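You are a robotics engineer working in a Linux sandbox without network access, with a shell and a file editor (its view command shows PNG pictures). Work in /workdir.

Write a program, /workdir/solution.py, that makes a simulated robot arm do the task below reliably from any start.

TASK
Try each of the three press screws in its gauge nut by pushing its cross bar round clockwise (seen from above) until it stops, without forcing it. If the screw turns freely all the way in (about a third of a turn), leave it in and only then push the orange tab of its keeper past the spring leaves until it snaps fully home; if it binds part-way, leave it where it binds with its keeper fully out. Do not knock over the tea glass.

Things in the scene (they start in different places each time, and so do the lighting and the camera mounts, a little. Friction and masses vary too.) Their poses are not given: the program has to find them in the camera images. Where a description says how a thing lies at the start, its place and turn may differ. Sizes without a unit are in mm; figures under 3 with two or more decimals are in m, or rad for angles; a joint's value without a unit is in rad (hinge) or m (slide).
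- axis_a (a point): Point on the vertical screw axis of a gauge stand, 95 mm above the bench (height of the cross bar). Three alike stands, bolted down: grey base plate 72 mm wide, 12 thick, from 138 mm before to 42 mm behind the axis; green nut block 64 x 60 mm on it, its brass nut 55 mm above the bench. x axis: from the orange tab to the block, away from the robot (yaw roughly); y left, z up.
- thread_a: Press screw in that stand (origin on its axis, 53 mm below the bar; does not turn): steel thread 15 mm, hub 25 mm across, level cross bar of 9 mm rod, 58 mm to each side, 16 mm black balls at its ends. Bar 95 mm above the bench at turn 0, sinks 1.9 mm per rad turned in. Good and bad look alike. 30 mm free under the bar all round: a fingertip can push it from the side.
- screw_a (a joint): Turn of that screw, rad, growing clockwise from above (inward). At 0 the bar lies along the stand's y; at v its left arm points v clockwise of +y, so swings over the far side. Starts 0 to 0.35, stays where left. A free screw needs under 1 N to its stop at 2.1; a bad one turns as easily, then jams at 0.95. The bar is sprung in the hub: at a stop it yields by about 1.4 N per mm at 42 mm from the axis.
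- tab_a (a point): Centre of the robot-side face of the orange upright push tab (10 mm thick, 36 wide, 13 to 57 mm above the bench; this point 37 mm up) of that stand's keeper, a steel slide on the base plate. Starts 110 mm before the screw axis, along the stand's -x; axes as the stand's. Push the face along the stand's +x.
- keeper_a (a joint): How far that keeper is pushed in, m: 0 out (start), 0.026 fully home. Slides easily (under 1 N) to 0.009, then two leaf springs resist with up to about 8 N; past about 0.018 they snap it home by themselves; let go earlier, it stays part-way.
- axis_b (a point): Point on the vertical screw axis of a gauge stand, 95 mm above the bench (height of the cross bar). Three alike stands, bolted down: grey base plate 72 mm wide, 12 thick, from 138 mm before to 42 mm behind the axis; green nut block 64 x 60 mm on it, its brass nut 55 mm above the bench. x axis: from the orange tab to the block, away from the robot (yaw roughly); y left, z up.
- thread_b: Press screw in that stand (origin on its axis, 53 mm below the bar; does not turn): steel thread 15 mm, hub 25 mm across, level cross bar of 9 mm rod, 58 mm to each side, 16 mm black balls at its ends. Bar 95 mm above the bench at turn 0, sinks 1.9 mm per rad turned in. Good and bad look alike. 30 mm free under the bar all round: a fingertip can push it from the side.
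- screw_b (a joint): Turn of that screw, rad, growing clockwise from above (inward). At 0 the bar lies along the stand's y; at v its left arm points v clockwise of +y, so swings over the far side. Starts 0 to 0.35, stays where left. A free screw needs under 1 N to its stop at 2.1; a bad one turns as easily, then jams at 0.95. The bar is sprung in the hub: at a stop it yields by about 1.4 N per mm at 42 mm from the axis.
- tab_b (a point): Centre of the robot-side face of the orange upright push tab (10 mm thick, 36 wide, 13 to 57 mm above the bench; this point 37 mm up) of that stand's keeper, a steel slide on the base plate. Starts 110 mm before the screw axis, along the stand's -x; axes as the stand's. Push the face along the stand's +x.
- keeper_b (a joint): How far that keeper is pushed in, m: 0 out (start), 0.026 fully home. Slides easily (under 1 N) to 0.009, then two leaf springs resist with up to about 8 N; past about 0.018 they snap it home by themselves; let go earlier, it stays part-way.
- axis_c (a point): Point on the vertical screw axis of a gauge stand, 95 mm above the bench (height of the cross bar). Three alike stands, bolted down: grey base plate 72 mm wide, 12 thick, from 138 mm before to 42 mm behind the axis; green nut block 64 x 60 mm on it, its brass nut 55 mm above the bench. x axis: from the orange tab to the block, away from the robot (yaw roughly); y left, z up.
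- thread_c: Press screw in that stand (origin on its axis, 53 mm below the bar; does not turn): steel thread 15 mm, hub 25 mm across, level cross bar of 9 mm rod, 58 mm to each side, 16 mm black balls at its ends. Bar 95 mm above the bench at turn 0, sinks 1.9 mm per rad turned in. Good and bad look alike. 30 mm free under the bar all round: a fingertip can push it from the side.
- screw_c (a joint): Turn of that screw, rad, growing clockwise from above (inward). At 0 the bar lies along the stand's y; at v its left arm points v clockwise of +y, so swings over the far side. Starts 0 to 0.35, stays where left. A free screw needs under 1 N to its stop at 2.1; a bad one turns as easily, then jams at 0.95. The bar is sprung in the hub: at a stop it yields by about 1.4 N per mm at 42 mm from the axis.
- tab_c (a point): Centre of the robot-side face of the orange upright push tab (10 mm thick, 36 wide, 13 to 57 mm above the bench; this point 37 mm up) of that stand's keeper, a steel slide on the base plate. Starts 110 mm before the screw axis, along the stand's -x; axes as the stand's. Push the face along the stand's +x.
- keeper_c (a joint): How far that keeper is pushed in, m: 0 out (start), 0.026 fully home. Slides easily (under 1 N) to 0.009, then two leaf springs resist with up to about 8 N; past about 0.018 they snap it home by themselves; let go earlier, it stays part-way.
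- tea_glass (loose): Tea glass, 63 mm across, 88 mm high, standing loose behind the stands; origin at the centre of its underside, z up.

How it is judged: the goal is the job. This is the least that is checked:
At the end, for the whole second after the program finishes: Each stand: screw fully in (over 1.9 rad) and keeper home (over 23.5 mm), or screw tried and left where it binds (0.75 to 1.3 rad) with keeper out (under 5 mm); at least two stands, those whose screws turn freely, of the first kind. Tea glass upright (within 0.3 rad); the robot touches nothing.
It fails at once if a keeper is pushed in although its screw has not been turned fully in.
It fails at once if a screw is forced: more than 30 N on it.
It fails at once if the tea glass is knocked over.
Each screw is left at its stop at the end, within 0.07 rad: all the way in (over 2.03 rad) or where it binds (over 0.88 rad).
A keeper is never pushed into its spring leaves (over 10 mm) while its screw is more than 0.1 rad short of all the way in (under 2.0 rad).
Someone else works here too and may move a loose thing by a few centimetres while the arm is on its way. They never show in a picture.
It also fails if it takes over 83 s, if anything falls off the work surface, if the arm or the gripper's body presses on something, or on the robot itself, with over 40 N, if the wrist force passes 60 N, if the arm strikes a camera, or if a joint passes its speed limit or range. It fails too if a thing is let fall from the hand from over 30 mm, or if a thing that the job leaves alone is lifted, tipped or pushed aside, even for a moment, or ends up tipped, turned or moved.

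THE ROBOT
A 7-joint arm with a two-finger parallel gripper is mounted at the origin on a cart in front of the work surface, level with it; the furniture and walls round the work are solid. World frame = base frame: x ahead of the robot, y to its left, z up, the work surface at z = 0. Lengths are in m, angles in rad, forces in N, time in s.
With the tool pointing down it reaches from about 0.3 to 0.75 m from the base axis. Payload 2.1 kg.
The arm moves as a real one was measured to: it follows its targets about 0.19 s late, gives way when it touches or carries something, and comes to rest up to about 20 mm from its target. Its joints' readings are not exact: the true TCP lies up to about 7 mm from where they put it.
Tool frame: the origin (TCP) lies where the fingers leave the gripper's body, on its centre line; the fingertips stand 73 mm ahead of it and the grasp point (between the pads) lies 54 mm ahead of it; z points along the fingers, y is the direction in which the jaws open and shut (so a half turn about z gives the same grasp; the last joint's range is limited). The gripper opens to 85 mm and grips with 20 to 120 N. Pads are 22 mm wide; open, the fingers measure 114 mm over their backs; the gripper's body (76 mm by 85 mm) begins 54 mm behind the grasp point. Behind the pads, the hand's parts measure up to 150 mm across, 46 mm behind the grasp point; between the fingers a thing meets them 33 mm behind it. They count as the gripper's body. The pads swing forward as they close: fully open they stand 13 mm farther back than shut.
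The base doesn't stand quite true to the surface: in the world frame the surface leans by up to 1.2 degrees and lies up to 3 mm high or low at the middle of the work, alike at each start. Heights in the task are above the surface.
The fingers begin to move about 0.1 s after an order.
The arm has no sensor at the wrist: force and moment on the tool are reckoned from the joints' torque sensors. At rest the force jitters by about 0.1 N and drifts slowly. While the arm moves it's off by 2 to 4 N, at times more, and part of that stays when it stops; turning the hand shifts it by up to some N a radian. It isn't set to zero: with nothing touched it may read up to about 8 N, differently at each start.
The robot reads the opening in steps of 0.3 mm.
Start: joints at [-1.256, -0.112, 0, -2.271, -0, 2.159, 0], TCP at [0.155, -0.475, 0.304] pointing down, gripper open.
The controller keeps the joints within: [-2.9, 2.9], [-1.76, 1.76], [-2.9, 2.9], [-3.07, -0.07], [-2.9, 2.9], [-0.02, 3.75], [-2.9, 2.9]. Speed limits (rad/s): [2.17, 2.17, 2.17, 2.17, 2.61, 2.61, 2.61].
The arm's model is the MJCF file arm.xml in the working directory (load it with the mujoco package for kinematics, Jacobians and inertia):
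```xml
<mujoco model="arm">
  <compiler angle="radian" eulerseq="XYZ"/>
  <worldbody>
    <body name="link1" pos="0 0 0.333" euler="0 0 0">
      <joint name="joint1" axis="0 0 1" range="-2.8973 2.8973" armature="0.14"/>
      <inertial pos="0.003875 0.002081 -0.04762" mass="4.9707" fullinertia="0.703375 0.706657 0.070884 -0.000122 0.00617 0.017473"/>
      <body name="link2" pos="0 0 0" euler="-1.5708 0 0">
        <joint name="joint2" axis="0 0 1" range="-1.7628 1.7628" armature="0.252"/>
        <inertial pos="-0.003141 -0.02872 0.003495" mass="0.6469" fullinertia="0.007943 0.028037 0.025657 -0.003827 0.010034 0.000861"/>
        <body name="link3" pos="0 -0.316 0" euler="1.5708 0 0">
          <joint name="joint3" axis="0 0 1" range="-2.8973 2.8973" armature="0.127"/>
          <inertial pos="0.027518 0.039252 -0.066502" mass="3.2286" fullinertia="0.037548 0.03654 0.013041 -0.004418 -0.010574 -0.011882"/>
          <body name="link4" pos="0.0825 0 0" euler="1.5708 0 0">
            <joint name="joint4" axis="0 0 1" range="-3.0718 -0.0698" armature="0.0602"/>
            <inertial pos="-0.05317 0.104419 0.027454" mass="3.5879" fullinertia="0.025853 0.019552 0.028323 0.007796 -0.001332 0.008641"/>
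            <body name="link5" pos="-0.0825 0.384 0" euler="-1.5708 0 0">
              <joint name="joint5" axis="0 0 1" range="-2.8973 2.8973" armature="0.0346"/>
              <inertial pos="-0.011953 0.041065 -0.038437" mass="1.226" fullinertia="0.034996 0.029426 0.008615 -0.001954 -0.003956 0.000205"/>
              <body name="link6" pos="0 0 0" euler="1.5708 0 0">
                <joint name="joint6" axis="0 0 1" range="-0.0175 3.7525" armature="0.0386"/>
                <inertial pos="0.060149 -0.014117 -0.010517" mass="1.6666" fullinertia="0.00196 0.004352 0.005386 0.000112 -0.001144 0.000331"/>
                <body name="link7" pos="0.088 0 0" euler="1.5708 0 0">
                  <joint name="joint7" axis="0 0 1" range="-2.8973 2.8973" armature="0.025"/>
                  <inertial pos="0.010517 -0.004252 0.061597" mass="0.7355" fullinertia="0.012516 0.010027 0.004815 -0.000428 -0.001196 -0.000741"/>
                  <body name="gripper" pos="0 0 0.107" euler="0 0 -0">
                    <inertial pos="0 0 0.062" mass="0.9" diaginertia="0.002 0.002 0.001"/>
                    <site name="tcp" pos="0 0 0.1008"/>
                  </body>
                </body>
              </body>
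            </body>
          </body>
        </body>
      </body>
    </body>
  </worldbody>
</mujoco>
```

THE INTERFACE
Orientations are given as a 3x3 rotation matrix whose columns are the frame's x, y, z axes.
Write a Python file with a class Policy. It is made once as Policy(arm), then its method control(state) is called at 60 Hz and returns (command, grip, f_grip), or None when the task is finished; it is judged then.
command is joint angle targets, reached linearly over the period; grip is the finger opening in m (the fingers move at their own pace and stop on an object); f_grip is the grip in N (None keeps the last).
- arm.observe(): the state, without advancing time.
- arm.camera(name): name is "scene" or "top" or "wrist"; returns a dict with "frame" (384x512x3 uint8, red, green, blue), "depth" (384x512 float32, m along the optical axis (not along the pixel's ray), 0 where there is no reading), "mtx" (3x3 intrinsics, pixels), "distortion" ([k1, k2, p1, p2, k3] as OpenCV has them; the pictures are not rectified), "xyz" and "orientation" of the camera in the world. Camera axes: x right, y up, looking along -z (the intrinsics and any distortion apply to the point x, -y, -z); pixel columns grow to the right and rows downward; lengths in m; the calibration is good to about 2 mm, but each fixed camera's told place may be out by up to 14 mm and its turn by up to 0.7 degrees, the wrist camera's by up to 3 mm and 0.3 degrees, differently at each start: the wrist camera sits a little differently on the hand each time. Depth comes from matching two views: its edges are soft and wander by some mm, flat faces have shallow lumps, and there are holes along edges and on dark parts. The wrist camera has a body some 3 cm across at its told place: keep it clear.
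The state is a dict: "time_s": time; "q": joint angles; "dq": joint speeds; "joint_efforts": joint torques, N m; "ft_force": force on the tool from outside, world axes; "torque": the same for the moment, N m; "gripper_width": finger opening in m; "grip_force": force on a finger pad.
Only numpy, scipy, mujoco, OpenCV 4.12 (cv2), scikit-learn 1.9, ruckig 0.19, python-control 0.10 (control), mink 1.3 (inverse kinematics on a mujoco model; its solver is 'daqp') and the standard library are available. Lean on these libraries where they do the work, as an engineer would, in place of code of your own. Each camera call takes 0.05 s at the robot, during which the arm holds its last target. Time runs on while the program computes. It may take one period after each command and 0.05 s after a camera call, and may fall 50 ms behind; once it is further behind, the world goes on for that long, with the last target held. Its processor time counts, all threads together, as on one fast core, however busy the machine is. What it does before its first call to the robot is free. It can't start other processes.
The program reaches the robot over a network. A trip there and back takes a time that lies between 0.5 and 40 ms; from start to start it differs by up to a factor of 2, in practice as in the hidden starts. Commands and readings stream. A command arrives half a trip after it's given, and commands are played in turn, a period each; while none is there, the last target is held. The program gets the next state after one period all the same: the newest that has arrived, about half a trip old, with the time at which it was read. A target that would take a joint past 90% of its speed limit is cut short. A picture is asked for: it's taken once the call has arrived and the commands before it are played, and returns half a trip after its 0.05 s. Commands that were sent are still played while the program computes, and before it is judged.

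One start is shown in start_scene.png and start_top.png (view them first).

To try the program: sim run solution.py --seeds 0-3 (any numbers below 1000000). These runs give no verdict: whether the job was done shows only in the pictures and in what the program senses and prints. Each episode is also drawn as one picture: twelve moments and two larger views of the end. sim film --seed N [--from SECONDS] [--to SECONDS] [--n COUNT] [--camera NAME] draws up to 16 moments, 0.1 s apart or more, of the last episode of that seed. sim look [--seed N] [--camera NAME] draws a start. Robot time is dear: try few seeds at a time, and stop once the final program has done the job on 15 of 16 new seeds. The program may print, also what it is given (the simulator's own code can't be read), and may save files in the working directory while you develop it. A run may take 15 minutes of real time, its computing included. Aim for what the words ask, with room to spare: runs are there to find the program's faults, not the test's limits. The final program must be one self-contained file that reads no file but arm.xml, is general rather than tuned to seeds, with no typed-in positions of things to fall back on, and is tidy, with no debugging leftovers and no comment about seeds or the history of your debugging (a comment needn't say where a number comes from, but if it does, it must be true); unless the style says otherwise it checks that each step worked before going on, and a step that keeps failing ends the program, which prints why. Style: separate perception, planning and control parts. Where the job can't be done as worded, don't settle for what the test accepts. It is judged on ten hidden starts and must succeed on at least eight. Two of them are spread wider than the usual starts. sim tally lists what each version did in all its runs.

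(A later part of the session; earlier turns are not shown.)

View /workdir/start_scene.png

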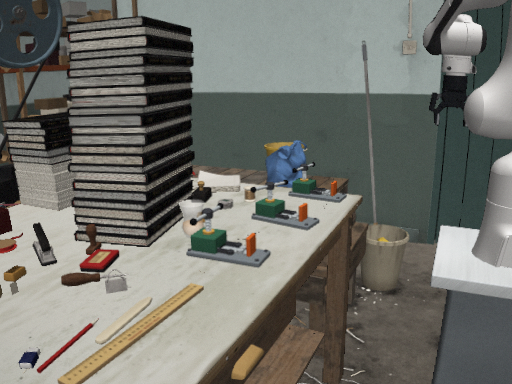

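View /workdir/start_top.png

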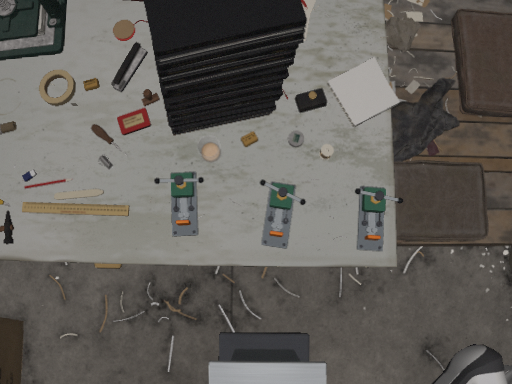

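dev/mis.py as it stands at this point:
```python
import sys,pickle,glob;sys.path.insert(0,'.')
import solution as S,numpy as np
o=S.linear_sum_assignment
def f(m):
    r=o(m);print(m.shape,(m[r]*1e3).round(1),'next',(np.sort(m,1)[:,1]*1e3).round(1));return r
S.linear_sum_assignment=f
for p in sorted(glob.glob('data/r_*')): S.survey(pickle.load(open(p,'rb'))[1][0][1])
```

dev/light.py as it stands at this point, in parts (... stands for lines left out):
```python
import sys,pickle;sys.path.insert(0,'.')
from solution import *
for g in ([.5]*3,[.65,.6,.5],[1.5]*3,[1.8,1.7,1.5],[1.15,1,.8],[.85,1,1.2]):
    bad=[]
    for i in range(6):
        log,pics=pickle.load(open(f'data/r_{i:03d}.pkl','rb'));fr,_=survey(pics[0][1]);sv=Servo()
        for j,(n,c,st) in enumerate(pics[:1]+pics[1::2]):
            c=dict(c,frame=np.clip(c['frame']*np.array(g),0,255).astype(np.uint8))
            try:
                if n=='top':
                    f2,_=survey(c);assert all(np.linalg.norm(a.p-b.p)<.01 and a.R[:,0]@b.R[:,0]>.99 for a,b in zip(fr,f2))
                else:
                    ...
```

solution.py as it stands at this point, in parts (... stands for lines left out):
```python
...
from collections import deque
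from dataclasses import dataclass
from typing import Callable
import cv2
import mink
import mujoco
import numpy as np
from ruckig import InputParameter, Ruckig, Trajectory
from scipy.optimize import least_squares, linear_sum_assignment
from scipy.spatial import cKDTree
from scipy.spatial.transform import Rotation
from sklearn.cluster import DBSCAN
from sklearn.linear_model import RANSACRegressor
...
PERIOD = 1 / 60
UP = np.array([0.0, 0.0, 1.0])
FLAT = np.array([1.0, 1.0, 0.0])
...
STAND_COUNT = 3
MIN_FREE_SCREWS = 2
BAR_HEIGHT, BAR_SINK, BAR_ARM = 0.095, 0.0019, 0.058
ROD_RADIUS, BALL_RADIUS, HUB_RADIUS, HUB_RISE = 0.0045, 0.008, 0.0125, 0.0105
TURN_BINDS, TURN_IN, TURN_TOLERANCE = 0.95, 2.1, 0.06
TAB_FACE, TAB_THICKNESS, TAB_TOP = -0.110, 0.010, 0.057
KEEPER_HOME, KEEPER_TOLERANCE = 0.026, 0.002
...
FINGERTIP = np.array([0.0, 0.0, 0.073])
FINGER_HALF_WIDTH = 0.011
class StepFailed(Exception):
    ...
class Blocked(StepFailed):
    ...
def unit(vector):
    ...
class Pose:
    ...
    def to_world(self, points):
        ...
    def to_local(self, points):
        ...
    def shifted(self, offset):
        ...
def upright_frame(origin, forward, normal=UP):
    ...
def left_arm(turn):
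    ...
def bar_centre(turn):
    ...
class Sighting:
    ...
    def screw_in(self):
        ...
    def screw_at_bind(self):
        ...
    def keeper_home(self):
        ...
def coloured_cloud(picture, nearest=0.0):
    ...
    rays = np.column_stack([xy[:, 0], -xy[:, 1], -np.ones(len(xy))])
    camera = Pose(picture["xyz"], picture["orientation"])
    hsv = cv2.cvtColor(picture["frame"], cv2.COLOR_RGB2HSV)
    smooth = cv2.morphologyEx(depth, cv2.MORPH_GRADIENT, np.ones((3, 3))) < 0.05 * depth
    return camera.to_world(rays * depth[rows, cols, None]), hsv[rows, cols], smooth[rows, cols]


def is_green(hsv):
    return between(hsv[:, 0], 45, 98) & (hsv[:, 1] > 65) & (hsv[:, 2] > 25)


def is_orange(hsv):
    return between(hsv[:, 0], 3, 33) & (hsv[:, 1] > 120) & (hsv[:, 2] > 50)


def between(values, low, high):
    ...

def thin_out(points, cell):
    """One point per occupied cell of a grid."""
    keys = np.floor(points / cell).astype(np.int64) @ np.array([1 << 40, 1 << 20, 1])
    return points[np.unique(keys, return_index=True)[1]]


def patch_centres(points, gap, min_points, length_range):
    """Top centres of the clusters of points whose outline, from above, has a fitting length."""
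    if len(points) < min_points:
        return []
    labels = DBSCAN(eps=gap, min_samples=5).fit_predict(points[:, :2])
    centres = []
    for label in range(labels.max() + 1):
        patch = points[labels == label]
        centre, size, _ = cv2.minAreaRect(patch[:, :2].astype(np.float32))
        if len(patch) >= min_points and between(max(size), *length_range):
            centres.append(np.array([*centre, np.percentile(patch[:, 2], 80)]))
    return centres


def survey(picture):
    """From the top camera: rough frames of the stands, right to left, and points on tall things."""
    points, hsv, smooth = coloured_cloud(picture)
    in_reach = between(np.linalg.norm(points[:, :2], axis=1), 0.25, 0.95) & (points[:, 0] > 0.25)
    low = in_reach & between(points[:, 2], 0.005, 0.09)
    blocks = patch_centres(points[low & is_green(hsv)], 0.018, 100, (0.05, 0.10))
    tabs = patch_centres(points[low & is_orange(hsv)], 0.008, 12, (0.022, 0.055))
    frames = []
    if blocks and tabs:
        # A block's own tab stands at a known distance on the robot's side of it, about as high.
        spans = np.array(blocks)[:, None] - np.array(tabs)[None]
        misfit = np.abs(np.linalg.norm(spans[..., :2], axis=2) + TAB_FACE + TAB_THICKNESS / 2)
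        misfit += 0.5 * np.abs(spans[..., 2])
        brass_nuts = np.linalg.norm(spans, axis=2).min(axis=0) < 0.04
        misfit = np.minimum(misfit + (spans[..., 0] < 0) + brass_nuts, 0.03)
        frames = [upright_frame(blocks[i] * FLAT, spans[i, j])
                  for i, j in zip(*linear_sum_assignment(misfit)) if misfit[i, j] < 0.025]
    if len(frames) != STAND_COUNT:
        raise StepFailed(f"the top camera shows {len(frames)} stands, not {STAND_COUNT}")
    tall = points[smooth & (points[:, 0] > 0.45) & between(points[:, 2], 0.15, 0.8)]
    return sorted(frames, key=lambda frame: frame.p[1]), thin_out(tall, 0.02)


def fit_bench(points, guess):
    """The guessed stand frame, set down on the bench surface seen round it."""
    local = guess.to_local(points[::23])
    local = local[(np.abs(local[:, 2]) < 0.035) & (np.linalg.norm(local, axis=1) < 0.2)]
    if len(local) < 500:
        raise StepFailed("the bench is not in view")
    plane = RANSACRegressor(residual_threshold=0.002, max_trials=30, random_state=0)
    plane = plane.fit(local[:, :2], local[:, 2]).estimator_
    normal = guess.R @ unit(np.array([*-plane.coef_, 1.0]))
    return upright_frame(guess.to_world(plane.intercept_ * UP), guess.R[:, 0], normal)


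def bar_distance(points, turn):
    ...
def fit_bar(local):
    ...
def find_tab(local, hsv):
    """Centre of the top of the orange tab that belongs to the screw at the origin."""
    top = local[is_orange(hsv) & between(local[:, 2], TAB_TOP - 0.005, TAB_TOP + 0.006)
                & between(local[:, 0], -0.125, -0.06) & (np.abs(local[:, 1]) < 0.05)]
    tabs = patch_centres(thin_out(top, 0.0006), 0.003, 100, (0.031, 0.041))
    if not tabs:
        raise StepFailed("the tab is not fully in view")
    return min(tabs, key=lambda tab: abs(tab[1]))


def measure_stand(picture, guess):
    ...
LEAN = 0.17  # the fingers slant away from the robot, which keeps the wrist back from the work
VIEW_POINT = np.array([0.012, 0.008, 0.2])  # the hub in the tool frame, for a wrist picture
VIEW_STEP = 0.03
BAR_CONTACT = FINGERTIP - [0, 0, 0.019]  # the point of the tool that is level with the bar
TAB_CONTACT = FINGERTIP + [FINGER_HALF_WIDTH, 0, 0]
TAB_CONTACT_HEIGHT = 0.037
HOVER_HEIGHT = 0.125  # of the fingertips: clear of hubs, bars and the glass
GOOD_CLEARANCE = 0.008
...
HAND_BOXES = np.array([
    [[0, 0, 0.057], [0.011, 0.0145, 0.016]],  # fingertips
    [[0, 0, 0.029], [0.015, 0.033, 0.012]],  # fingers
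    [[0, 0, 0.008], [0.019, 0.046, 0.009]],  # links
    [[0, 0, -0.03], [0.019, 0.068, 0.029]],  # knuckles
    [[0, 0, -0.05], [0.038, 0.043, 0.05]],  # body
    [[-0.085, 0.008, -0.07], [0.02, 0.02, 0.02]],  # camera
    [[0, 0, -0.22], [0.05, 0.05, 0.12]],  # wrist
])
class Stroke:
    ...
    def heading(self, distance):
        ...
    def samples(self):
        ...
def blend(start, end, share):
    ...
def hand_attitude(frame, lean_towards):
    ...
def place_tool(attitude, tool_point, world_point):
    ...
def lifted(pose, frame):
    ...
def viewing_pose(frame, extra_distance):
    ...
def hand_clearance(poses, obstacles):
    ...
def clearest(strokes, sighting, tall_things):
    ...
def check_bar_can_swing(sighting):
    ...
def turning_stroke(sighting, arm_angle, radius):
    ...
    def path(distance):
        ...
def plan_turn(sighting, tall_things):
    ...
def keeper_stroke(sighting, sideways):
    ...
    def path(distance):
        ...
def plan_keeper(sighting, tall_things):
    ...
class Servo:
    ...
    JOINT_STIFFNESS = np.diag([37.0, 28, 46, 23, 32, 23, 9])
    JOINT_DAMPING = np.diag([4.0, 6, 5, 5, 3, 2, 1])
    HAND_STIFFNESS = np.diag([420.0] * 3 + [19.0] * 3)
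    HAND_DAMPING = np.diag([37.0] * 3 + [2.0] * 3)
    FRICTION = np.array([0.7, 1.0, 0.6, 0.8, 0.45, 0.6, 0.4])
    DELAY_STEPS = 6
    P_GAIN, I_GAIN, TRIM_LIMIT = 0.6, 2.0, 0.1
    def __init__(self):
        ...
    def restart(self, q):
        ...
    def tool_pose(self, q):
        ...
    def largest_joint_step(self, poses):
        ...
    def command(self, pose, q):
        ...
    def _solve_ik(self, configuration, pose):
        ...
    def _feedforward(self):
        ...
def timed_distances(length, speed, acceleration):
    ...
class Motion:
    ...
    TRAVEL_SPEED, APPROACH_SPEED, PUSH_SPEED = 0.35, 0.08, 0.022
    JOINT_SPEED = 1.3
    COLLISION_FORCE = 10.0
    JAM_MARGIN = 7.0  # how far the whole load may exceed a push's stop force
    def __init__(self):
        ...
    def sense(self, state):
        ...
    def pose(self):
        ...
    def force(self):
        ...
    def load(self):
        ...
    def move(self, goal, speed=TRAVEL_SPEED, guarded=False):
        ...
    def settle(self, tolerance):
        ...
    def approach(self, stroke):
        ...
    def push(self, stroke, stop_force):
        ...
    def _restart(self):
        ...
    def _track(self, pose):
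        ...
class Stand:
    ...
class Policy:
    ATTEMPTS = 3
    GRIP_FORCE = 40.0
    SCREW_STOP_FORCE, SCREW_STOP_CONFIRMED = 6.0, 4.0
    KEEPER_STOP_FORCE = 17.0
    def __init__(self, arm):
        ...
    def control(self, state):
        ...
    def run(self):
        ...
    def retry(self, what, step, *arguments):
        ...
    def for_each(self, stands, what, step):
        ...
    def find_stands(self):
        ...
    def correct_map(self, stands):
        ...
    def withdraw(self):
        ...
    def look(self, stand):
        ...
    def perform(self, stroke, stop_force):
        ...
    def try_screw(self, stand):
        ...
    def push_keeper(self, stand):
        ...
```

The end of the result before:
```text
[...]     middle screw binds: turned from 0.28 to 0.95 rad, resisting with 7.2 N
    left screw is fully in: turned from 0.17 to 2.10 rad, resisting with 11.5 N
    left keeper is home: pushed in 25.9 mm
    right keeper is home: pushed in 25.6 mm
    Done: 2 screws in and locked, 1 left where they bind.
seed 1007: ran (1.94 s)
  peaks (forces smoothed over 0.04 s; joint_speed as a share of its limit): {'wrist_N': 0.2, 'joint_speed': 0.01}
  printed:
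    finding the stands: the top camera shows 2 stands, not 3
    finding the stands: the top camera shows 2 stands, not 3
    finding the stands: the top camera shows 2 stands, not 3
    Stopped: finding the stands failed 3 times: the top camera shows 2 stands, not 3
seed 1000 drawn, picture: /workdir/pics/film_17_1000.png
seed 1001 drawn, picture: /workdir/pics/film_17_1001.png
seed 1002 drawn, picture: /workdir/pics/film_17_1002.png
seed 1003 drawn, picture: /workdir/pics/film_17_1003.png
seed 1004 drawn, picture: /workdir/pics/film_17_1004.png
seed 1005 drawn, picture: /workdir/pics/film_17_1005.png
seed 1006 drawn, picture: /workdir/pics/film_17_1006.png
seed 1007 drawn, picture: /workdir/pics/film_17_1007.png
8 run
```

```bash
cd /workdir; cat solution.py dev/tail.py > dev/logged.py; sim run dev/logged.py --seeds 1007 | tail -4; cat > dev/dbg.py <<'E'
import sys,pickle,glob,cv2;sys.path.insert(0,'.')
import solution as S,numpy as np
np.set_printoptions(precision=3,suppress=True)
c=pickle.load(open(sorted(glob.glob('data/r_*'))[-1],'rb'))[1][0][1]
o=S.patch_centres
def f(p,g,n,r):
    l=S.DBSCAN(eps=g,min_samples=5).fit_predict(p[:,:2])
    for k in range(l.max()+1): q=p[l==k];print(len(q),q.mean(0),np.array(cv2.minAreaRect(q[:,:2].astype('f'))[1]))
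    x=o(p,g,n,r);print('->',np.array(x));return x
S.patch_centres=f
cv2.imwrite('m.png',cv2.resize(c['frame'][60:300,100:460,::-1],None,fx=3.5,fy=3.5,interpolation=cv2.INTER_NEAREST))
S.survey(c)
E
python dev/dbg.py
```

View /workdir/m.png

```text
    Stopped: finding the stands failed 3 times: the top camera shows 2 stands, not 3
    log 7
seed 1007 drawn, picture: /workdir/pics/film_18_1007.png
1 run
316 [0.651 0.087 0.059] [0.068 0.058]
342 [0.566 0.307 0.058] [0.069 0.067]
18 [ 0.581 -0.329  0.052] [0.023 0.016]
36 [ 0.54  -0.329  0.05 ] [0.016 0.025]
-> [[0.66  0.089 0.063]
 [0.571 0.311 0.062]]
5 [0.877 0.339 0.066] [0.004 0.011]
5 [0.831 0.367 0.028] [0.01  0.004]
5 [0.814 0.421 0.025] [0.003 0.011]
7 [0.8   0.373 0.029] [0.002 0.019]
7 [0.791 0.4   0.026] [0.006 0.018]
144 [0.74  0.014 0.017] [0.028 0.042]
26 [0.651 0.087 0.071] [0.008 0.023]
7 [0.577 0.304 0.067] [0.008 0.003]
17 [ 0.552 -0.3    0.067] [0.021 0.007]
12 [0.56  0.312 0.075] [0.003 0.012]
65 [0.556 0.081 0.051] [0.016 0.032]
54 [0.467 0.325 0.055] [0.04 0.01]
42 [ 0.454 -0.304  0.05 ] [0.01  0.037]
-> [[ 0.74   0.014  0.02 ]
 [ 0.651  0.088  0.078]
 [ 0.558  0.082  0.059]
 [ 0.468  0.327  0.061]
 [ 0.455 -0.306  0.055]]
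Traceback (most recent call last):
  File "/workdir/dev/dbg.py", line 12, in <module>
    S.survey(c)
    ~~~~~~~~^^^
  File "/workdir/solution.py", line 178, in survey
    raise StepFailed(f"the top camera shows {len(frames)} stands, not {STAND_COUNT}")
solution.StepFailed: the top camera shows 2 stands, not 3
```

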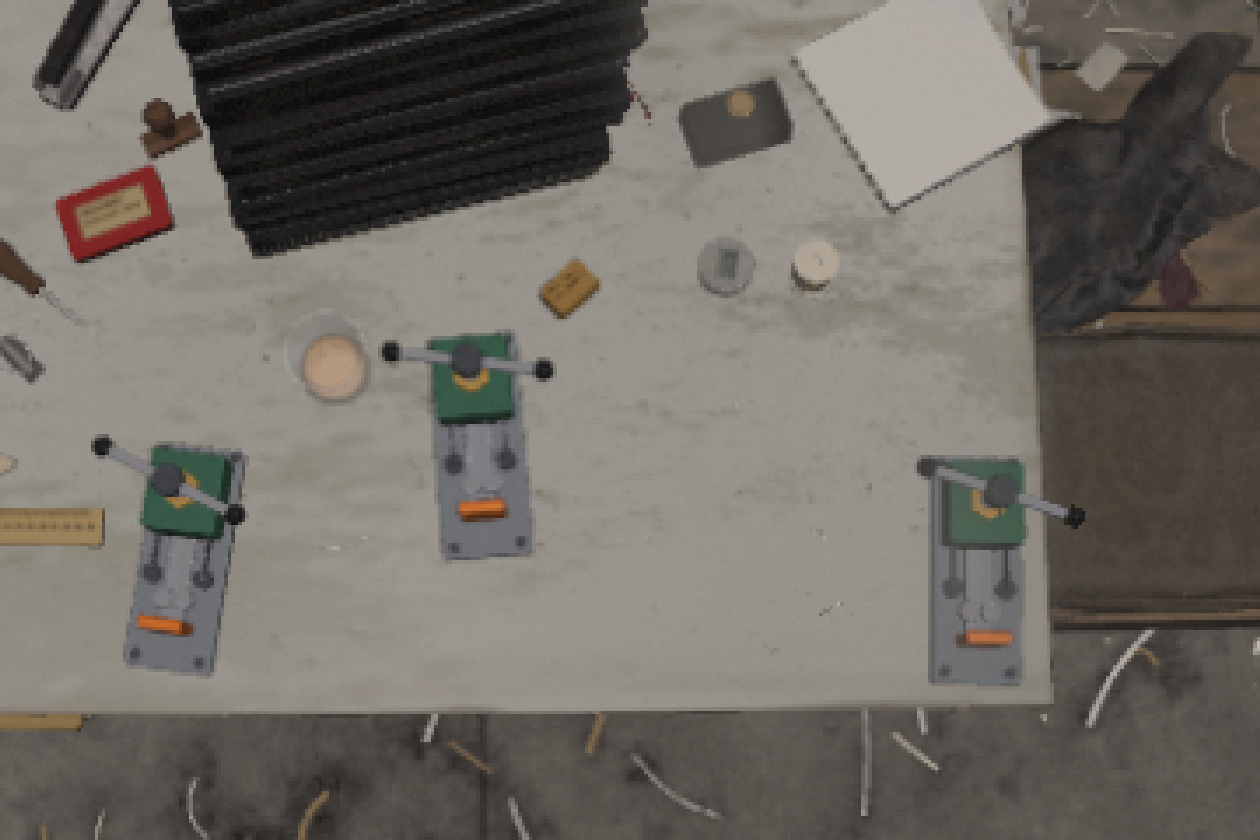

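```bash
cd /workdir; python - <<'E'
s=open('solution.py').read()
s=s.replace('''def is_green(hsv):
    return between(hsv[:, 0], 45, 98) & (hsv[:, 1] > 65) & (hsv[:, 2] > 25)
''','''# Glare washes colours out, so these tests are loose; height and size do most of the sorting.
def is_green(hsv):
    return between(hsv[:, 0], 45, 98) & (hsv[:, 1] > 22) & (hsv[:, 2] > 25)
''')
s=s.replace("(hsv[:, 1] > 120) & (hsv[:, 2] > 50)","(hsv[:, 1] > 55) & (hsv[:, 2] > 50)")
s=s.replace('''def survey(picture):''','''def fit_surface(points):
    """Linear model of the bench's z over x and y, from the points that lie near z = 0."""
    points = points[np.abs(points[:, 2]) < 0.035]
    if len(points) < 300:
        raise StepFailed("the bench is not in view")
    ransac = RANSACRegressor(residual_threshold=0.002, max_trials=30, random_state=0)
    return ransac.fit(points[:, :2], points[:, 2]).estimator_


def survey(picture):''')
s=s.replace('''    low = in_reach & between(points[:, 2], 0.005, 0.09)
''','''    height = points[:, 2] - fit_surface(points[in_reach][::23]).predict(points[:, :2])
    low = in_reach & between(height, 0.027, 0.07)
''')
a=s.index("    local = local[(np.abs(local[:, 2]) < 0.035)");b=s.index("    normal = guess.R @")
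s=s[:a]+"    plane = fit_surface(local[np.linalg.norm(local, axis=1) < 0.2])\n"+s[b:]
open('solution.py','w').write(s)
E
python dev/dbg.py; python dev/mis.py
cat > dev/light.py <<'E'
import sys,pickle;sys.path.insert(0,'.')
from solution import *
for g,a in (([1]*3,0),([.5]*3,0),([.65,.6,.5],0),([1.8,1.7,1.5],0),([1.15,1,.8],0),([.85,1,1.2],0),([1]*3,60),([1]*3,110),([.7]*3,130)):
    bad=[];K=[]
    for i in range(8):
        log,pics=pickle.load(open(f'data/r_{i:03d}.pkl','rb'));fr,_=survey(pics[0][1]);sv=Servo()
        for j,(n,c,st) in enumerate(pics[:1]+pics[1::2]):
            c=dict(c,frame=np.clip(c['frame']*np.array(g)+a,0,255).astype(np.uint8))
            try:
                if n=='top':
                    f2,_=survey(c);assert all(np.linalg.norm(a.p-b.p)<.015 and a.R[:,0]@b.R[:,0]>.98 for a,b in zip(fr,f2))
                else:
                    p=sv.tool_pose(st['q']).to_world(VIEW_POINT);s=measure_stand(c,min(fr,key=lambda f:np.linalg.norm(f.p-p)))
                    if i!=6:K.append(min(s.keeper,s.keeper-.026,key=abs))
            except (StepFailed,AssertionError) as e: bad.append((i,n,str(e)))
    print(g,a,np.round([min(K),max(K)],4),len(bad),bad[:4])
E
python dev/light.py
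python - <<'E'
import cv2,numpy as np
o=[]
for l in open('looks.txt'):
    h=cv2.cvtColor(cv2.imread(l.split()[-1])[110:262,110:430],cv2.COLOR_BGR2HSV)
    m=cv2.inRange(h,(60,18,25),(95,255,255));n,lb,st,_=cv2.connectedComponentsWithStats(m)
    o+=[np.median(h[lb==i][:,1]) for i in range(1,n) if st[i,4]>150]
print(len(o),np.sort(o)[:12])
E
```

```text
344 [0.652 0.088 0.057] [0.071 0.061]
371 [0.567 0.308 0.057] [0.071 0.068]
310 [ 0.553 -0.304  0.055] [0.063 0.067]
-> [[ 0.66   0.09   0.062]
 [ 0.571  0.312  0.062]
 [ 0.559 -0.308  0.059]]
48 [ 0.881 -0.125  0.062] [0.023 0.021]
48 [0.874 0.344 0.069] [0.019 0.025]
13 [0.772 0.484 0.044] [0.021 0.01 ]
222 [0.671 0.198 0.051] [0.05  0.044]
28 [0.651 0.087 0.068] [0.027 0.01 ]
12 [0.578 0.305 0.066] [0.014 0.005]
27 [ 0.551 -0.302  0.064] [0.027 0.009]
11 [0.559 0.313 0.07 ] [0.015 0.004]
70 [0.555 0.081 0.05 ] [0.016 0.032]
66 [0.467 0.325 0.053] [0.042 0.012]
66 [ 0.454 -0.304  0.046] [0.046 0.012]
-> [[ 0.883 -0.124  0.067]
 [ 0.874  0.346  0.077]
 [ 0.671  0.198  0.061]
 [ 0.652  0.089  0.073]
 [ 0.551 -0.302  0.068]
 [ 0.557  0.082  0.058]
 [ 0.468  0.328  0.06 ]
 [ 0.454 -0.306  0.054]]
(3, 8) [1.  1.5 3.6] next [30. 30. 30.]
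(3, 9) [0.5 1.  1.1] next [30. 30. 30.]
(3, 8) [1.  1.6 3.4] next [10.3 23.8 30. ]
(3, 10) [3.  2.7 4.8] next [30. 30. 30.]
(3, 7) [1.4 1.6 1.2] next [30. 30. 30.]
(3, 8) [3.5 2.  1.5] next [30. 30. 30.]
(3, 9) [2.4 0.6 1.8] next [30. 30. 30.]
(3, 8) [3.7 1.2 3.3] next [30. 30. 30.]
[1, 1, 1] 0 [-0.0008  0.0004] 0 []
[0.5, 0.5, 0.5] 0 [-0.0007  0.0004] 0 []
[0.65, 0.6, 0.5] 0 [-0.0008  0.0004] 0 []
[1.8, 1.7, 1.5] 0 [-0.0008  0.0004] 0 []
[1.15, 1, 0.8] 0 [-0.0008  0.0004] 2 [(7, 'top', 'the top camera shows 2 stands, not 3'), (7, 'top', 'the top camera shows 2 stands, not 3')]
[0.85, 1, 1.2] 0 [-0.0008  0.0004] 0 []
[1, 1, 1] 60 [-0.0008  0.0004] 0 []
[1, 1, 1] 110 [-0.0008  0.0004] 0 []
[0.7, 0.7, 0.7] 130 [-0.0008  0.0004] 3 [(6, 'top', 'the top camera shows 1 stands, not 3'), (7, 'top', 'the top camera shows 2 stands, not 3'), (7, 'top', 'the top camera shows 2 stands, not 3')]
179 [53. 53. 60. 64. 64. 66. 67. 67. 68. 69. 69. 69.]
```

```bash
cd /workdir; python - <<'E'
s=open('solution.py').read()
s=s.replace("def patch_centres(points, gap, min_points, length_range):","def patch_centres(points, gap, min_points, length_range, max_width):")
s=s.replace("has a fitting length.","has a fitting size.")
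s=s.replace("between(max(size), *length_range):","between(max(size), *length_range) and min(size) < max_width:")
s=s.replace("0.018, 100, (0.05, 0.10))","0.018, 100, (0.05, 0.11), 0.10)")
s=s.replace("0.008, 12, (0.022, 0.055))","0.008, 12, (0.022, 0.065), 0.028)")
s=s.replace("0.003, 100, (0.031, 0.041))","0.003, 100, (0.031, 0.041), 0.016)")
open('solution.py','w').write(s)
E
mkdir -p data/top; cat > dev/dump2.py <<'E'
import pickle, time
class Policy:
    def __init__(s, arm): s.arm=arm
    def control(s, st):
        pickle.dump(s.arm.camera("top"),open(f'/workdir/data/top/{time.time_ns()}.pkl','wb'))
E
sim run dev/dump2.py --seeds 100-139 | tail -1
cat > dev/mis2.py <<'E'
import sys,pickle,glob,cv2;sys.path.insert(0,'.')
import solution as S,numpy as np
o=S.linear_sum_assignment
def f(m):
    r=o(m);print(m.shape,(m[r]*1e3).round(1),'next',(np.sort(m,1)[:,1]*1e3).round(1));return r
S.linear_sum_assignment=f;ims=[]
for p in sorted(glob.glob('data/top/*')):
    c=pickle.load(open(p,'rb'));im=c['frame'][...,::-1].copy()
    try:
        for fr in S.survey(c)[0]:
            P=(fr.to_world([[-.105,0,.055],[0,0,.055]])-c['xyz'])@c['orientation']*[1,-1,-1]
            u=cv2.projectPoints(P,np.zeros(3),np.zeros(3),c['mtx'],c['distortion'])[0][:,0].astype(int);cv2.arrowedLine(im,u[0],u[1],(0,255,255),1)
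    except S.StepFailed as e: print('FAIL',e)
    ims.append(im[100:270,110:430])
ims+=[ims[0]*0]*(-len(ims)%5)
cv2.imwrite('m.png',np.vstack([np.hstack(ims[i:i+5]) for i in range(0,len(ims),5)]))
E
python dev/mis2.py; python dev/light.py
```

View /workdir/m.png

```text
40 run
(3, 8) [2.1 1.6 3.2] next [30. 30. 30.]
(3, 6) [3.4 2.  3.7] next [30.  30.  28.7]
(3, 7) [2.8 2.6 1.5] next [30. 30. 30.]
(3, 6) [3.5 2.8 1.5] next [30. 30. 30.]
(3, 9) [0.5 2.6 4. ] next [30. 30. 30.]
(3, 8) [4.1 0.7 1.8] next [30. 30. 30.]
(3, 6) [1.4 2.6 3.1] next [30. 30. 30.]
(3, 7) [4.8 4.2 4.2] next [30. 30. 30.]
(3, 7) [3.  1.4 2.9] next [30. 30. 30.]
(3, 8) [1.4 2.5 2.5] next [30. 30. 30.]
(3, 8) [0.8 1.  1.1] next [30. 30. 30.]
(3, 7) [0.6 2.3 1.7] next [30. 30. 30.]
(3, 6) [2.2 4.  2.6] next [30. 30. 30.]
(3, 8) [1.9 1.3 1.4] next [30. 30. 30.]
(3, 7) [2.4 4.5 3.8] next [30. 30. 30.]
(3, 7) [0.7 2.  2.6] next [30. 30. 30.]
(3, 6) [1.3 2.8 3.1] next [30. 30. 30.]
(3, 9) [0.5 2.7 3.9] next [30. 30. 30.]
(3, 6) [1.4 1.9 3.9] next [30. 30. 30.]
(3, 7) [2.  1.3 2.8] next [30. 30. 30.]
(3, 7) [1.8 1.8 4.3] next [30.  30.  15.8]
(3, 7) [1.  1.5 1.9] next [30. 30. 30.]
(3, 6) [2.1 2.2 1.7] next [30. 30. 30.]
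(3, 7) [2.5 2.  2.8] next [30. 30. 30.]
(3, 6) [3.2 4.  3.3] next [30. 30. 30.]
(3, 6) [2.5 1.2 1.7] next [30. 30. 30.]
(3, 7) [1.9 2.3 1.7] next [30. 30. 30.]
(3, 6) [4.6 2.9 6. ] next [30. 30. 30.]
(3, 7) [2.3 0.7 3.2] next [30. 30. 30.]
(3, 7) [0.8 0.6 1.9] next [30. 30. 30.]
(3, 7) [1.1 1.6 2.7] next [30. 30. 30.]
(3, 8) [2.1 1.2 0.2] next [30. 30. 30.]
(3, 7) [2.5 3.  3.5] next [30. 30. 30.]
(3, 6) [2.  1.4 1.6] next [30. 30. 30.]
(3, 8) [2.6 2.9 2.7] next [30. 30. 14.]
(3, 7) [0.2 0.4 0.7] next [30. 30. 30.]
(3, 7) [1.3 2.8 3.9] next [30. 30. 30.]
(3, 7) [2.7 0.6 0.8] next [30. 30. 30.]
(3, 5) [2.9 6.2 1.6] next [30. 30. 30.]
(3, 7) [1.1 2.1 2.8] next [30. 30. 30.]
[1, 1, 1] 0 [-0.0008  0.0004] 0 []
[0.5, 0.5, 0.5] 0 [-0.0007  0.0004] 0 []
[0.65, 0.6, 0.5] 0 [-0.0008  0.0004] 0 []
[1.8, 1.7, 1.5] 0 [-0.0008  0.0004] 0 []
[1.15, 1, 0.8] 0 [-0.0008  0.0004] 4 [(1, 'top', 'the top camera shows 2 stands, not 3'), (3, 'top', 'the top camera shows 2 stands, not 3'), (7, 'top', 'the top camera shows 2 stands, not 3'), (7, 'top', 'the top camera shows 2 stands, not 3')]
[0.85, 1, 1.2] 0 [-0.0008  0.0004] 0 []
[1, 1, 1] 60 [-0.0008  0.0004] 0 []
[1, 1, 1] 110 [-0.0008  0.0004] 0 []
[0.7, 0.7, 0.7] 130 [-0.0008  0.0004] 3 [(6, 'top', 'the top camera shows 1 stands, not 3'), (7, 'top', 'the top camera shows 2 stands, not 3'), (7, 'top', 'the top camera shows 2 stands, not 3')]
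```

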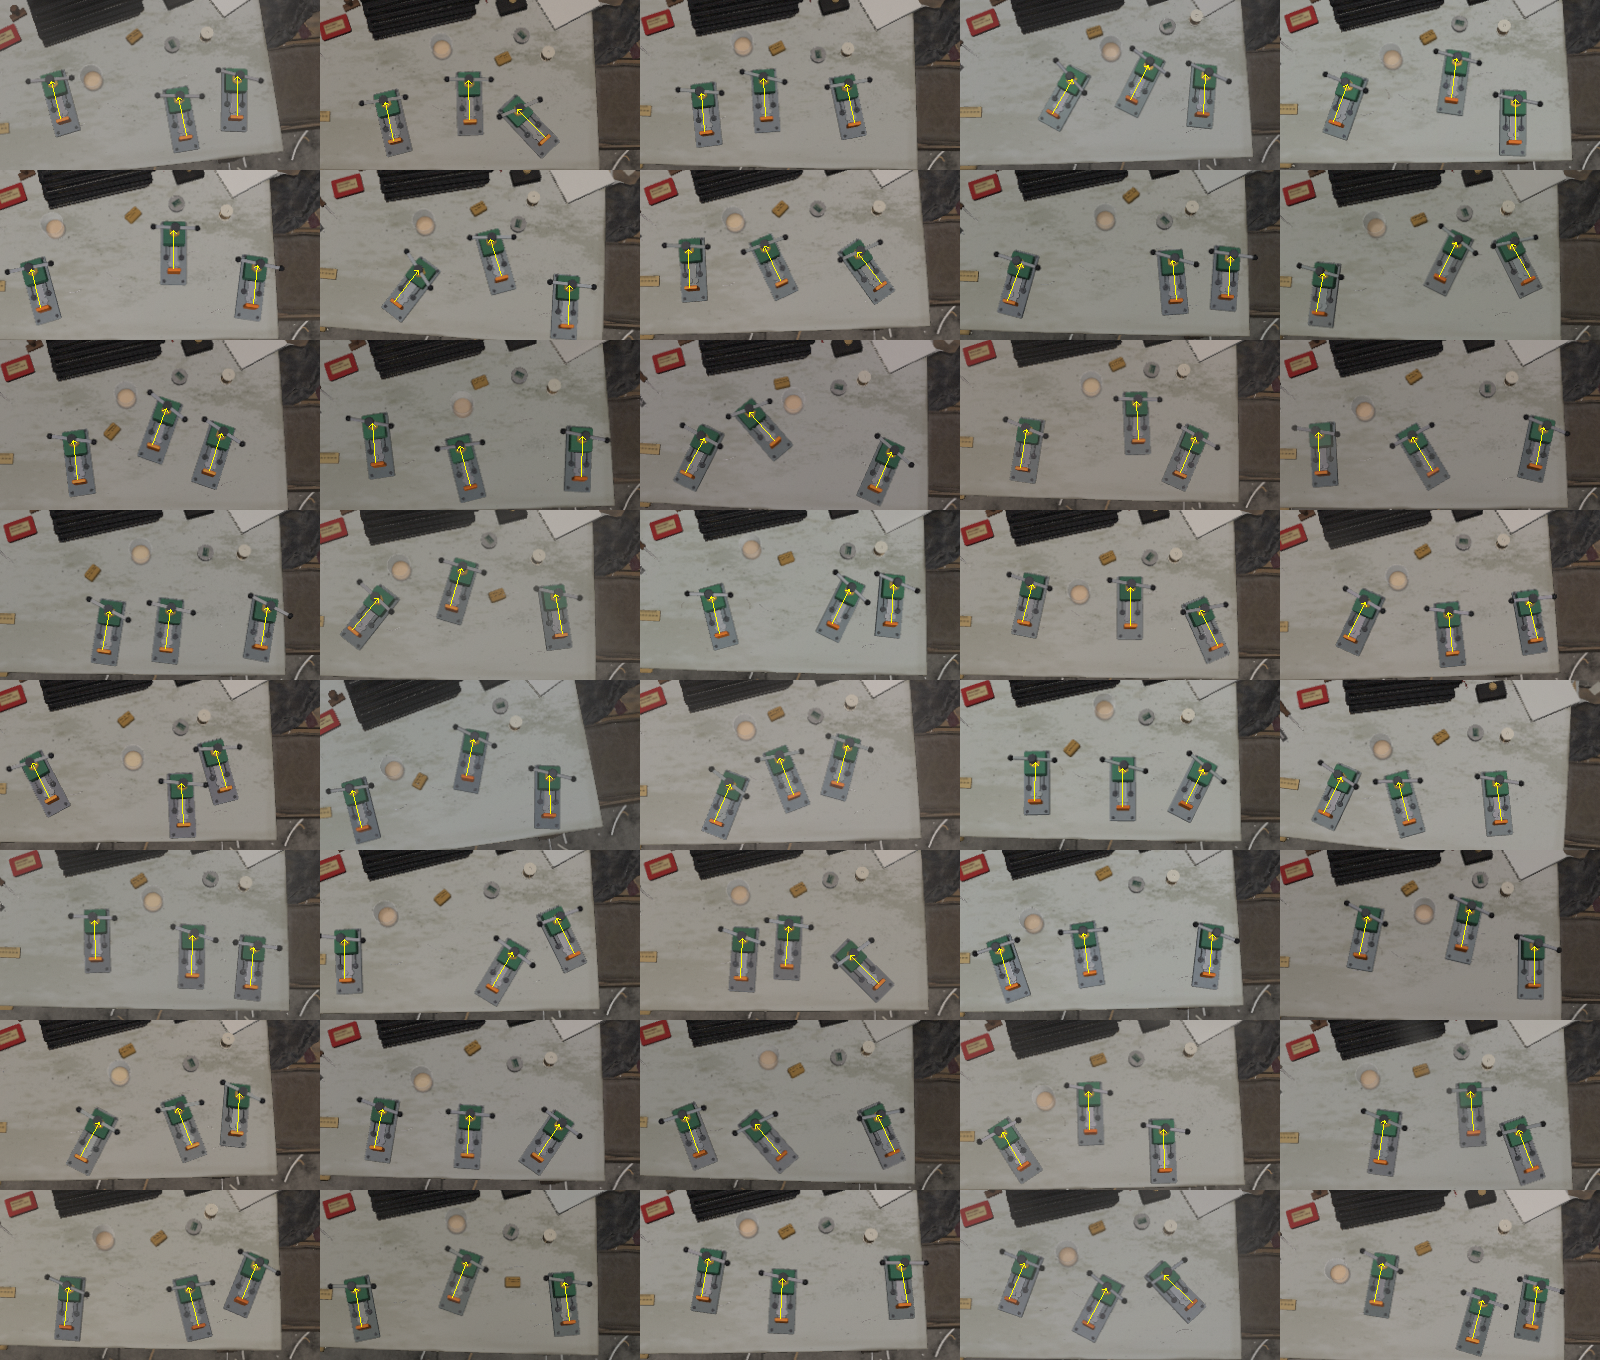

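```bash
cd /workdir; python - <<'E'
import sys,pickle,glob,cv2,numpy as np
import solution as S
o=S.patch_centres;C=[]
def f(p,g,n,r,w):
    l=S.DBSCAN(eps=g,min_samples=5).fit_predict(p[:,:2]);C.append([(len(q),*cv2.minAreaRect(q[:,:2].astype('f'))[:2]) for q in (p[l==k] for k in range(l.max()+1))]);return o(p,g,n,r,w)
S.patch_centres=f;B=[];T=[]
for p in glob.glob('data/top/*'):
    for fr in S.survey(pickle.load(open(p,'rb')))[0]:
        for out,c,x in ((B,C[-2],0),(T,C[-1],-.105)):
            k=min(c,key=lambda k:np.linalg.norm(k[1]-fr.to_world([x,0,0])[:2]));out.append((k[0],max(k[2]),min(k[2])))
np.set_printoptions(precision=3,suppress=True)
for a in B,T: print(np.min(a,0),np.max(a,0))
E
md5sum solution.py; sim run solution.py --seeds 2000-2007 | grep -v drawn
```

```text
[301.      0.065   0.058] [392.      0.083   0.069]
[39.     0.03   0.008] [85.     0.045  0.017]
802ed8508dd4722885f9cfdf1d12b72d  solution.py
seed 2000: ran (56.58 s)
  peaks (forces smoothed over 0.04 s; joint_speed as a share of its limit): {'wrist_N': 18.18, 'joint_speed': 0.49}; upsets: ['tea_glass was moved 18 mm at 12.8 s']
  printed:
    right screw binds: turned from 0.13 to 0.96 rad, resisting with 10.8 N
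    middle screw is fully in: turned from 0.12 to 2.09 rad, resisting with 9.2 N
    left screw is fully in: turned from 0.02 to 2.10 rad, resisting with 9.2 N
    left keeper is home: pushed in 25.3 mm
    middle keeper is home: pushed in 25.3 mm
    Done: 2 screws in and locked, 1 left where they bind.
seed 2001: ran (57.79 s)
  peaks (forces smoothed over 0.04 s; joint_speed as a share of its limit): {'wrist_N': 17.72, 'joint_speed': 0.37}
  printed:
    right screw is fully in: turned from 0.08 to 2.09 rad, resisting with 9.5 N
    middle screw binds: turned from 0.05 to 0.95 rad, resisting with 8.8 N
    left screw is fully in: turned from 0.18 to 2.10 rad, resisting with 7.1 N
    left keeper is home: pushed in 25.8 mm
    right keeper is home: pushed in 25.7 mm
    Done: 2 screws in and locked, 1 left where they bind.
seed 2002: ran (57.66 s, 0.06 s of it while the program computed)
  peaks (forces smoothed over 0.04 s; joint_speed as a share of its limit): {'wrist_N': 18.03, 'joint_speed': 0.4}
  printed:
    right screw is fully in: turned from 0.03 to 2.09 rad, resisting with 8.4 N
    middle screw binds: turned from 0.29 to 0.95 rad, resisting with 7.5 N
    left screw is fully in: turned from 0.14 to 2.10 rad, resisting with 9.9 N
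    left keeper is home: pushed in 25.4 mm
    right keeper is home: pushed in 25.1 mm
    Done: 2 screws in and locked, 1 left where they bind.
seed 2003: ran (56.5 s, 0.05 s of it while the program computed)
  peaks (forces smoothed over 0.04 s; joint_speed as a share of its limit): {'wrist_N': 17.95, 'joint_speed': 0.45}
  printed:
    right screw binds: turned from 0.18 to 0.95 rad, resisting with 9.3 N
    middle screw is fully in: turned from 0.13 to 2.09 rad, resisting with 7.8 N
    left screw is fully in: turned from 0.07 to 2.09 rad, resisting with 9.4 N
    left keeper is home: pushed in 25.5 mm
    middle keeper is home: pushed in 25.7 mm
    Done: 2 screws in and locked, 1 left where they bind.
seed 2004: ran (57.48 s)
  peaks (forces smoothed over 0.04 s; joint_speed as a share of its limit): {'wrist_N': 17.35, 'joint_speed': 0.43}; upsets: ['tea_glass was moved 35 mm at 23.7 s']
  printed:
    right screw is fully in: turned from 0.29 to 2.10 rad, resisting with 11.6 N
    middle screw binds: turned from 0.22 to 0.94 rad, resisting with 6.1 N
    left screw is fully in: turned from 0.06 to 2.10 rad, resisting with 9.1 N
    left keeper is home: pushed in 25.1 mm
    right keeper is home: pushed in 25.1 mm
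    Done: 2 screws in and locked, 1 left where they bind.
seed 2005: ran (55.66 s)
  peaks (forces smoothed over 0.04 s; joint_speed as a share of its limit): {'wrist_N': 17.32, 'joint_speed': 0.42}; upsets: ['tea_glass was moved 27 mm at 13.3 s']
  printed:
    right screw binds: turned from 0.31 to 0.95 rad, resisting with 9.9 N
    middle screw is fully in: turned from 0.23 to 2.10 rad, resisting with 8.8 N
    left screw is fully in: turned from 0.23 to 2.10 rad, resisting with 8.3 N
    left keeper is home: pushed in 25.7 mm
    middle keeper is home: pushed in 25.6 mm
    Done: 2 screws in and locked, 1 left where they bind.
seed 2006: ran (56.95 s, 0.05 s of it while the program computed)
  peaks (forces smoothed over 0.04 s; joint_speed as a share of its limit): {'wrist_N': 18.68, 'joint_speed': 0.49}; upsets: ['tea_glass was moved 24 mm at 26.1 s']
  printed:
    right screw binds: turned from 0.10 to 0.95 rad, resisting with 8.1 N
    middle screw is fully in: turned from 0.01 to 2.10 rad, resisting with 11.6 N
    left screw is fully in: turned from 0.32 to 2.10 rad, resisting with 9.4 N
    left keeper is home: pushed in 25.3 mm
    middle keeper is home: pushed in 25.7 mm
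    Done: 2 screws in and locked, 1 left where they bind.
seed 2007: ran (55.68 s, 0.05 s of it while the program computed)
  peaks (forces smoothed over 0.04 s; joint_speed as a share of its limit): {'wrist_N': 20.48, 'joint_speed': 0.39}; upsets: ['tea_glass was moved 34 mm at 13.5 s']
  printed:
    right screw binds: turned from 0.09 to 0.95 rad, resisting with 8.3 N
    middle screw is fully in: turned from 0.19 to 2.10 rad, resisting with 10.4 N
    left screw is fully in: turned from 0.27 to 2.10 rad, resisting with 8.2 N
    left keeper is home: pushed in 25.4 mm
    middle keeper is home: pushed in 25.4 mm
    Done: 2 screws in and locked, 1 left where they bind.
8 run
```

```bash
cd /workdir; sim run solution.py --seeds 2008-2015 | grep -v drawn; sim tally | tail -4; python - <<'E'
import cv2,glob,numpy as np
im=[]
for s in range(2000,2016):
    a=cv2.imread(glob.glob(f'pics/film_*_{s}.png')[0]);im.append(cv2.putText(a[770:1010,700:1140].copy(),str(s),(3,230),0,.6,(0,0,255),2))
cv2.imwrite('m.png',np.vstack([np.hstack(im[i:i+4]) for i in range(0,16,4)]))
E
```

View /workdir/m.png

```text
seed 2008: ran (57.08 s, 0.05 s of it while the program computed)
  peaks (forces smoothed over 0.04 s; joint_speed as a share of its limit): {'wrist_N': 17.38, 'joint_speed': 0.5}
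  printed:
    right screw is fully in: turned from 0.33 to 2.10 rad, resisting with 7.7 N
    middle screw is fully in: turned from 0.31 to 2.10 rad, resisting with 9.2 N
    left screw binds: turned from 0.27 to 0.95 rad, resisting with 9.9 N
    middle keeper is home: pushed in 25.4 mm
    right keeper is home: pushed in 25.3 mm
    Done: 2 screws in and locked, 1 left where they bind.
seed 2009: ran (55.93 s)
  peaks (forces smoothed over 0.04 s; joint_speed as a share of its limit): {'wrist_N': 20.35, 'joint_speed': 0.41}; upsets: ['tea_glass was moved 31 mm at 14.9 s']
  printed:
    right screw is fully in: turned from 0.28 to 2.09 rad, resisting with 10.1 N
    middle screw binds: turned from 0.30 to 0.95 rad, resisting with 10.9 N
    left screw is fully in: turned from 0.29 to 2.09 rad, resisting with 11.7 N
    left keeper is home: pushed in 24.9 mm
    right keeper is home: pushed in 25.3 mm
    Done: 2 screws in and locked, 1 left where they bind.
seed 2010: ran (56.4 s, 0.05 s of it while the program computed)
  peaks (forces smoothed over 0.04 s; joint_speed as a share of its limit): {'wrist_N': 20.38, 'joint_speed': 0.5}
  printed:
    right screw binds: turned from 0.03 to 0.95 rad, resisting with 10.5 N
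    middle screw is fully in: turned from 0.03 to 2.10 rad, resisting with 6.3 N
    left screw is fully in: turned from 0.29 to 2.10 rad, resisting with 11.5 N
    left keeper is home: pushed in 25.7 mm
    middle keeper is home: pushed in 25.3 mm
    Done: 2 screws in and locked, 1 left where they bind.
seed 2011: ran (58.17 s, 0.05 s of it while the program computed)
  peaks (forces smoothed over 0.04 s; joint_speed as a share of its limit): {'wrist_N': 20.7, 'joint_speed': 0.42}; upsets: ['tea_glass was moved 30 mm at 28.2 s']
  printed:
    right screw is fully in: turned from 0.07 to 2.09 rad, resisting with 9.2 N
    middle screw is fully in: turned from 0.03 to 2.10 rad, resisting with 8.7 N
    left screw binds: turned from 0.20 to 0.95 rad, resisting with 8.1 N
    middle keeper is home: pushed in 25.4 mm
    right keeper is home: pushed in 25.4 mm
    Done: 2 screws in and locked, 1 left where they bind.
seed 2012: ran (57.94 s)
  peaks (forces smoothed over 0.04 s; joint_speed as a share of its limit): {'wrist_N': 21.22, 'joint_speed': 0.44}
  printed:
    right screw is fully in: turned from 0.18 to 2.09 rad, resisting with 8.4 N
    middle screw is fully in: turned from 0.05 to 2.09 rad, resisting with 10.9 N
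    left screw binds: turned from 0.08 to 0.95 rad, resisting with 8.3 N
    middle keeper is home: pushed in 25.3 mm
    right keeper is home: pushed in 25.3 mm
    Done: 2 screws in and locked, 1 left where they bind.
seed 2013: ran (56.55 s)
  peaks (forces smoothed over 0.04 s; joint_speed as a share of its limit): {'wrist_N': 18.42, 'joint_speed': 0.46}; upsets: ['tea_glass was moved 24 mm at 23.8 s']
  printed:
    right screw is fully in: turned from 0.19 to 2.09 rad, resisting with 8.5 N
    middle screw binds: turned from 0.23 to 0.95 rad, resisting with 8.9 N
    left screw is fully in: turned from 0.32 to 2.09 rad, resisting with 8.8 N
    left keeper is home: pushed in 25.2 mm
    right keeper is home: pushed in 25.1 mm
    Done: 2 screws in and locked, 1 left where they bind.
seed 2014: ran (58.08 s)
  peaks (forces smoothed over 0.04 s; joint_speed as a share of its limit): {'wrist_N': 16.77, 'joint_speed': 0.4}; upsets: ['tea_glass was moved 28 mm at 15.8 s']
  printed:
    right screw is fully in: turned from 0.01 to 2.09 rad, resisting with 8.5 N
    middle screw is fully in: turned from 0.11 to 2.09 rad, resisting with 9.4 N
    left screw binds: turned from 0.20 to 0.95 rad, resisting with 7.9 N
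    middle keeper is home: pushed in 25.4 mm
    right keeper is home: pushed in 25.8 mm
    Done: 2 screws in and locked, 1 left where they bind.
seed 2015: ran (56.98 s)
  peaks (forces smoothed over 0.04 s; joint_speed as a share of its limit): {'wrist_N': 19.88, 'joint_speed': 0.39}; upsets: ['tea_glass was moved 31 mm at 15.3 s']
  printed:
    right screw binds: turned from 0.04 to 0.95 rad, resisting with 11.1 N
    middle screw is fully in: turned from 0.23 to 2.10 rad, resisting with 6.5 N
    left screw is fully in: turned from 0.14 to 2.10 rad, resisting with 8.0 N
    left keeper is home: pushed in 25.8 mm
    middle keeper is home: pushed in 25.3 mm
    Done: 2 screws in and locked, 1 left where they bind.
8 run
version 6, solution.py: 8 runs, on seeds 1000-1007; peak wrist force 21 N, highest fall 0 mm, largest shift of a thing to be left alone 0 mm
version 7, dev/logged.py: 1 runs, on seeds 1007; peak wrist force 0 N, highest fall 0 mm, largest shift of a thing to be left alone 0 mm
version 8, dev/dump2.py: 40 runs, on seeds 100-139; peak wrist force 0 N, highest fall 0 mm, largest shift of a thing to be left alone 0 mm
version 9, solution.py as it stands: 16 runs, on seeds 2000-2015; peak wrist force 21 N, highest fall 0 mm, largest shift of a thing to be left alone 0 mm
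```

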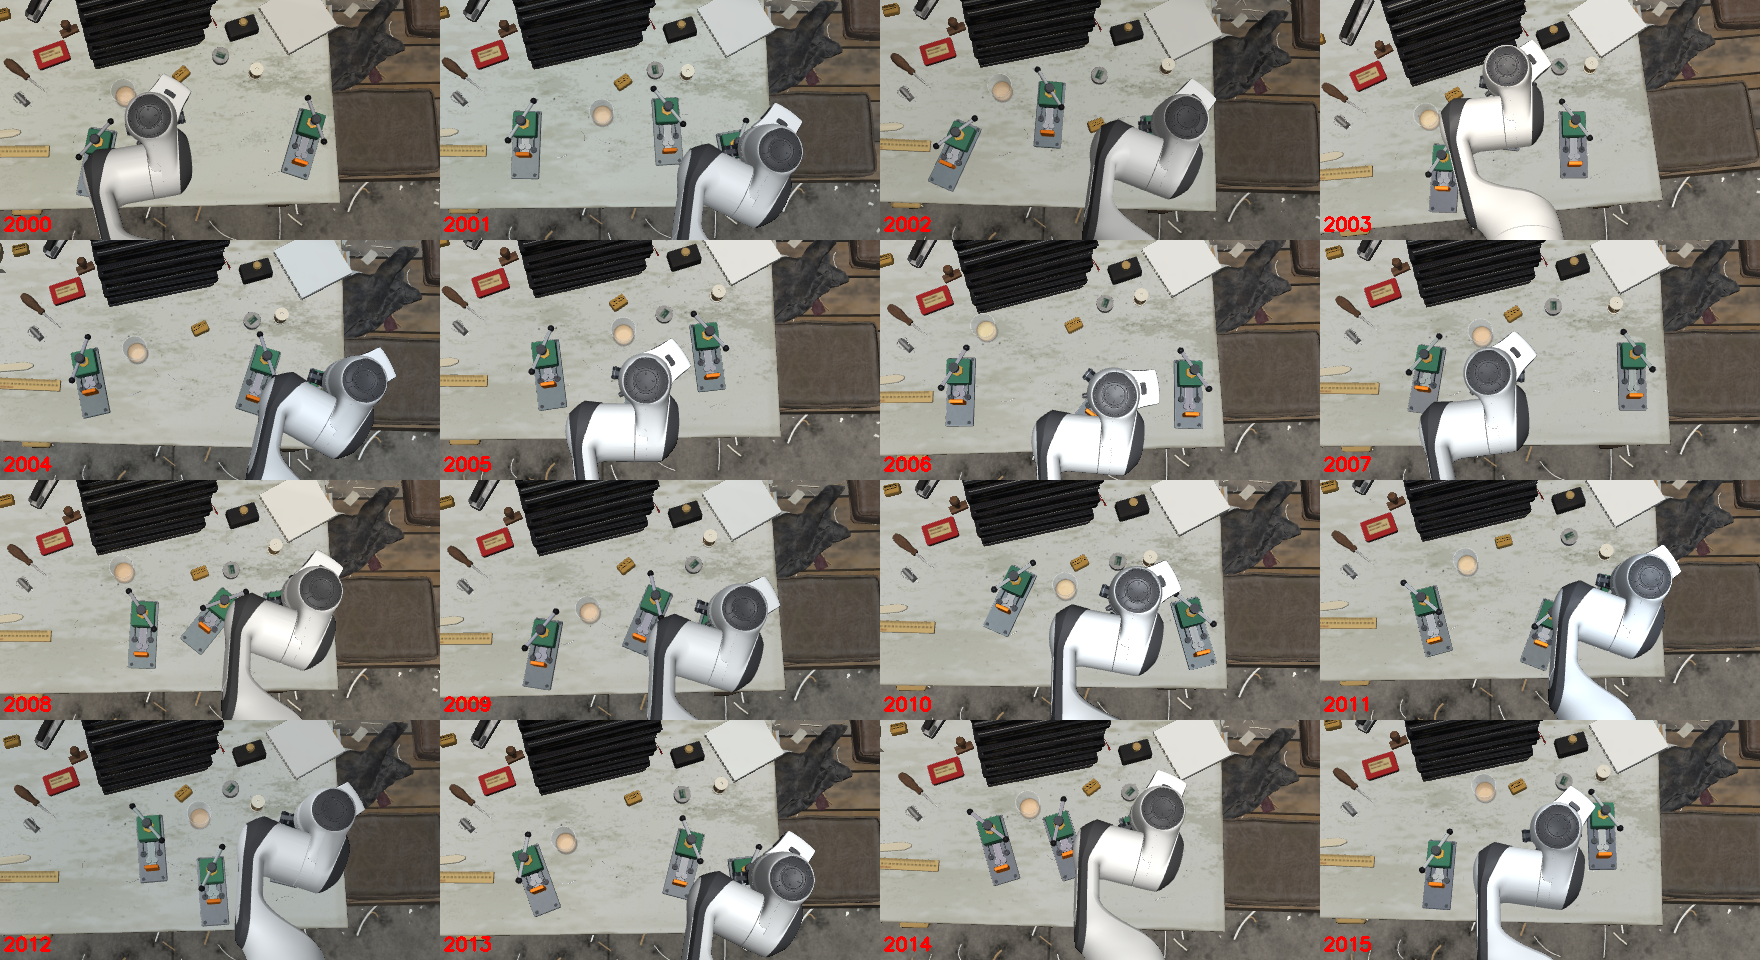

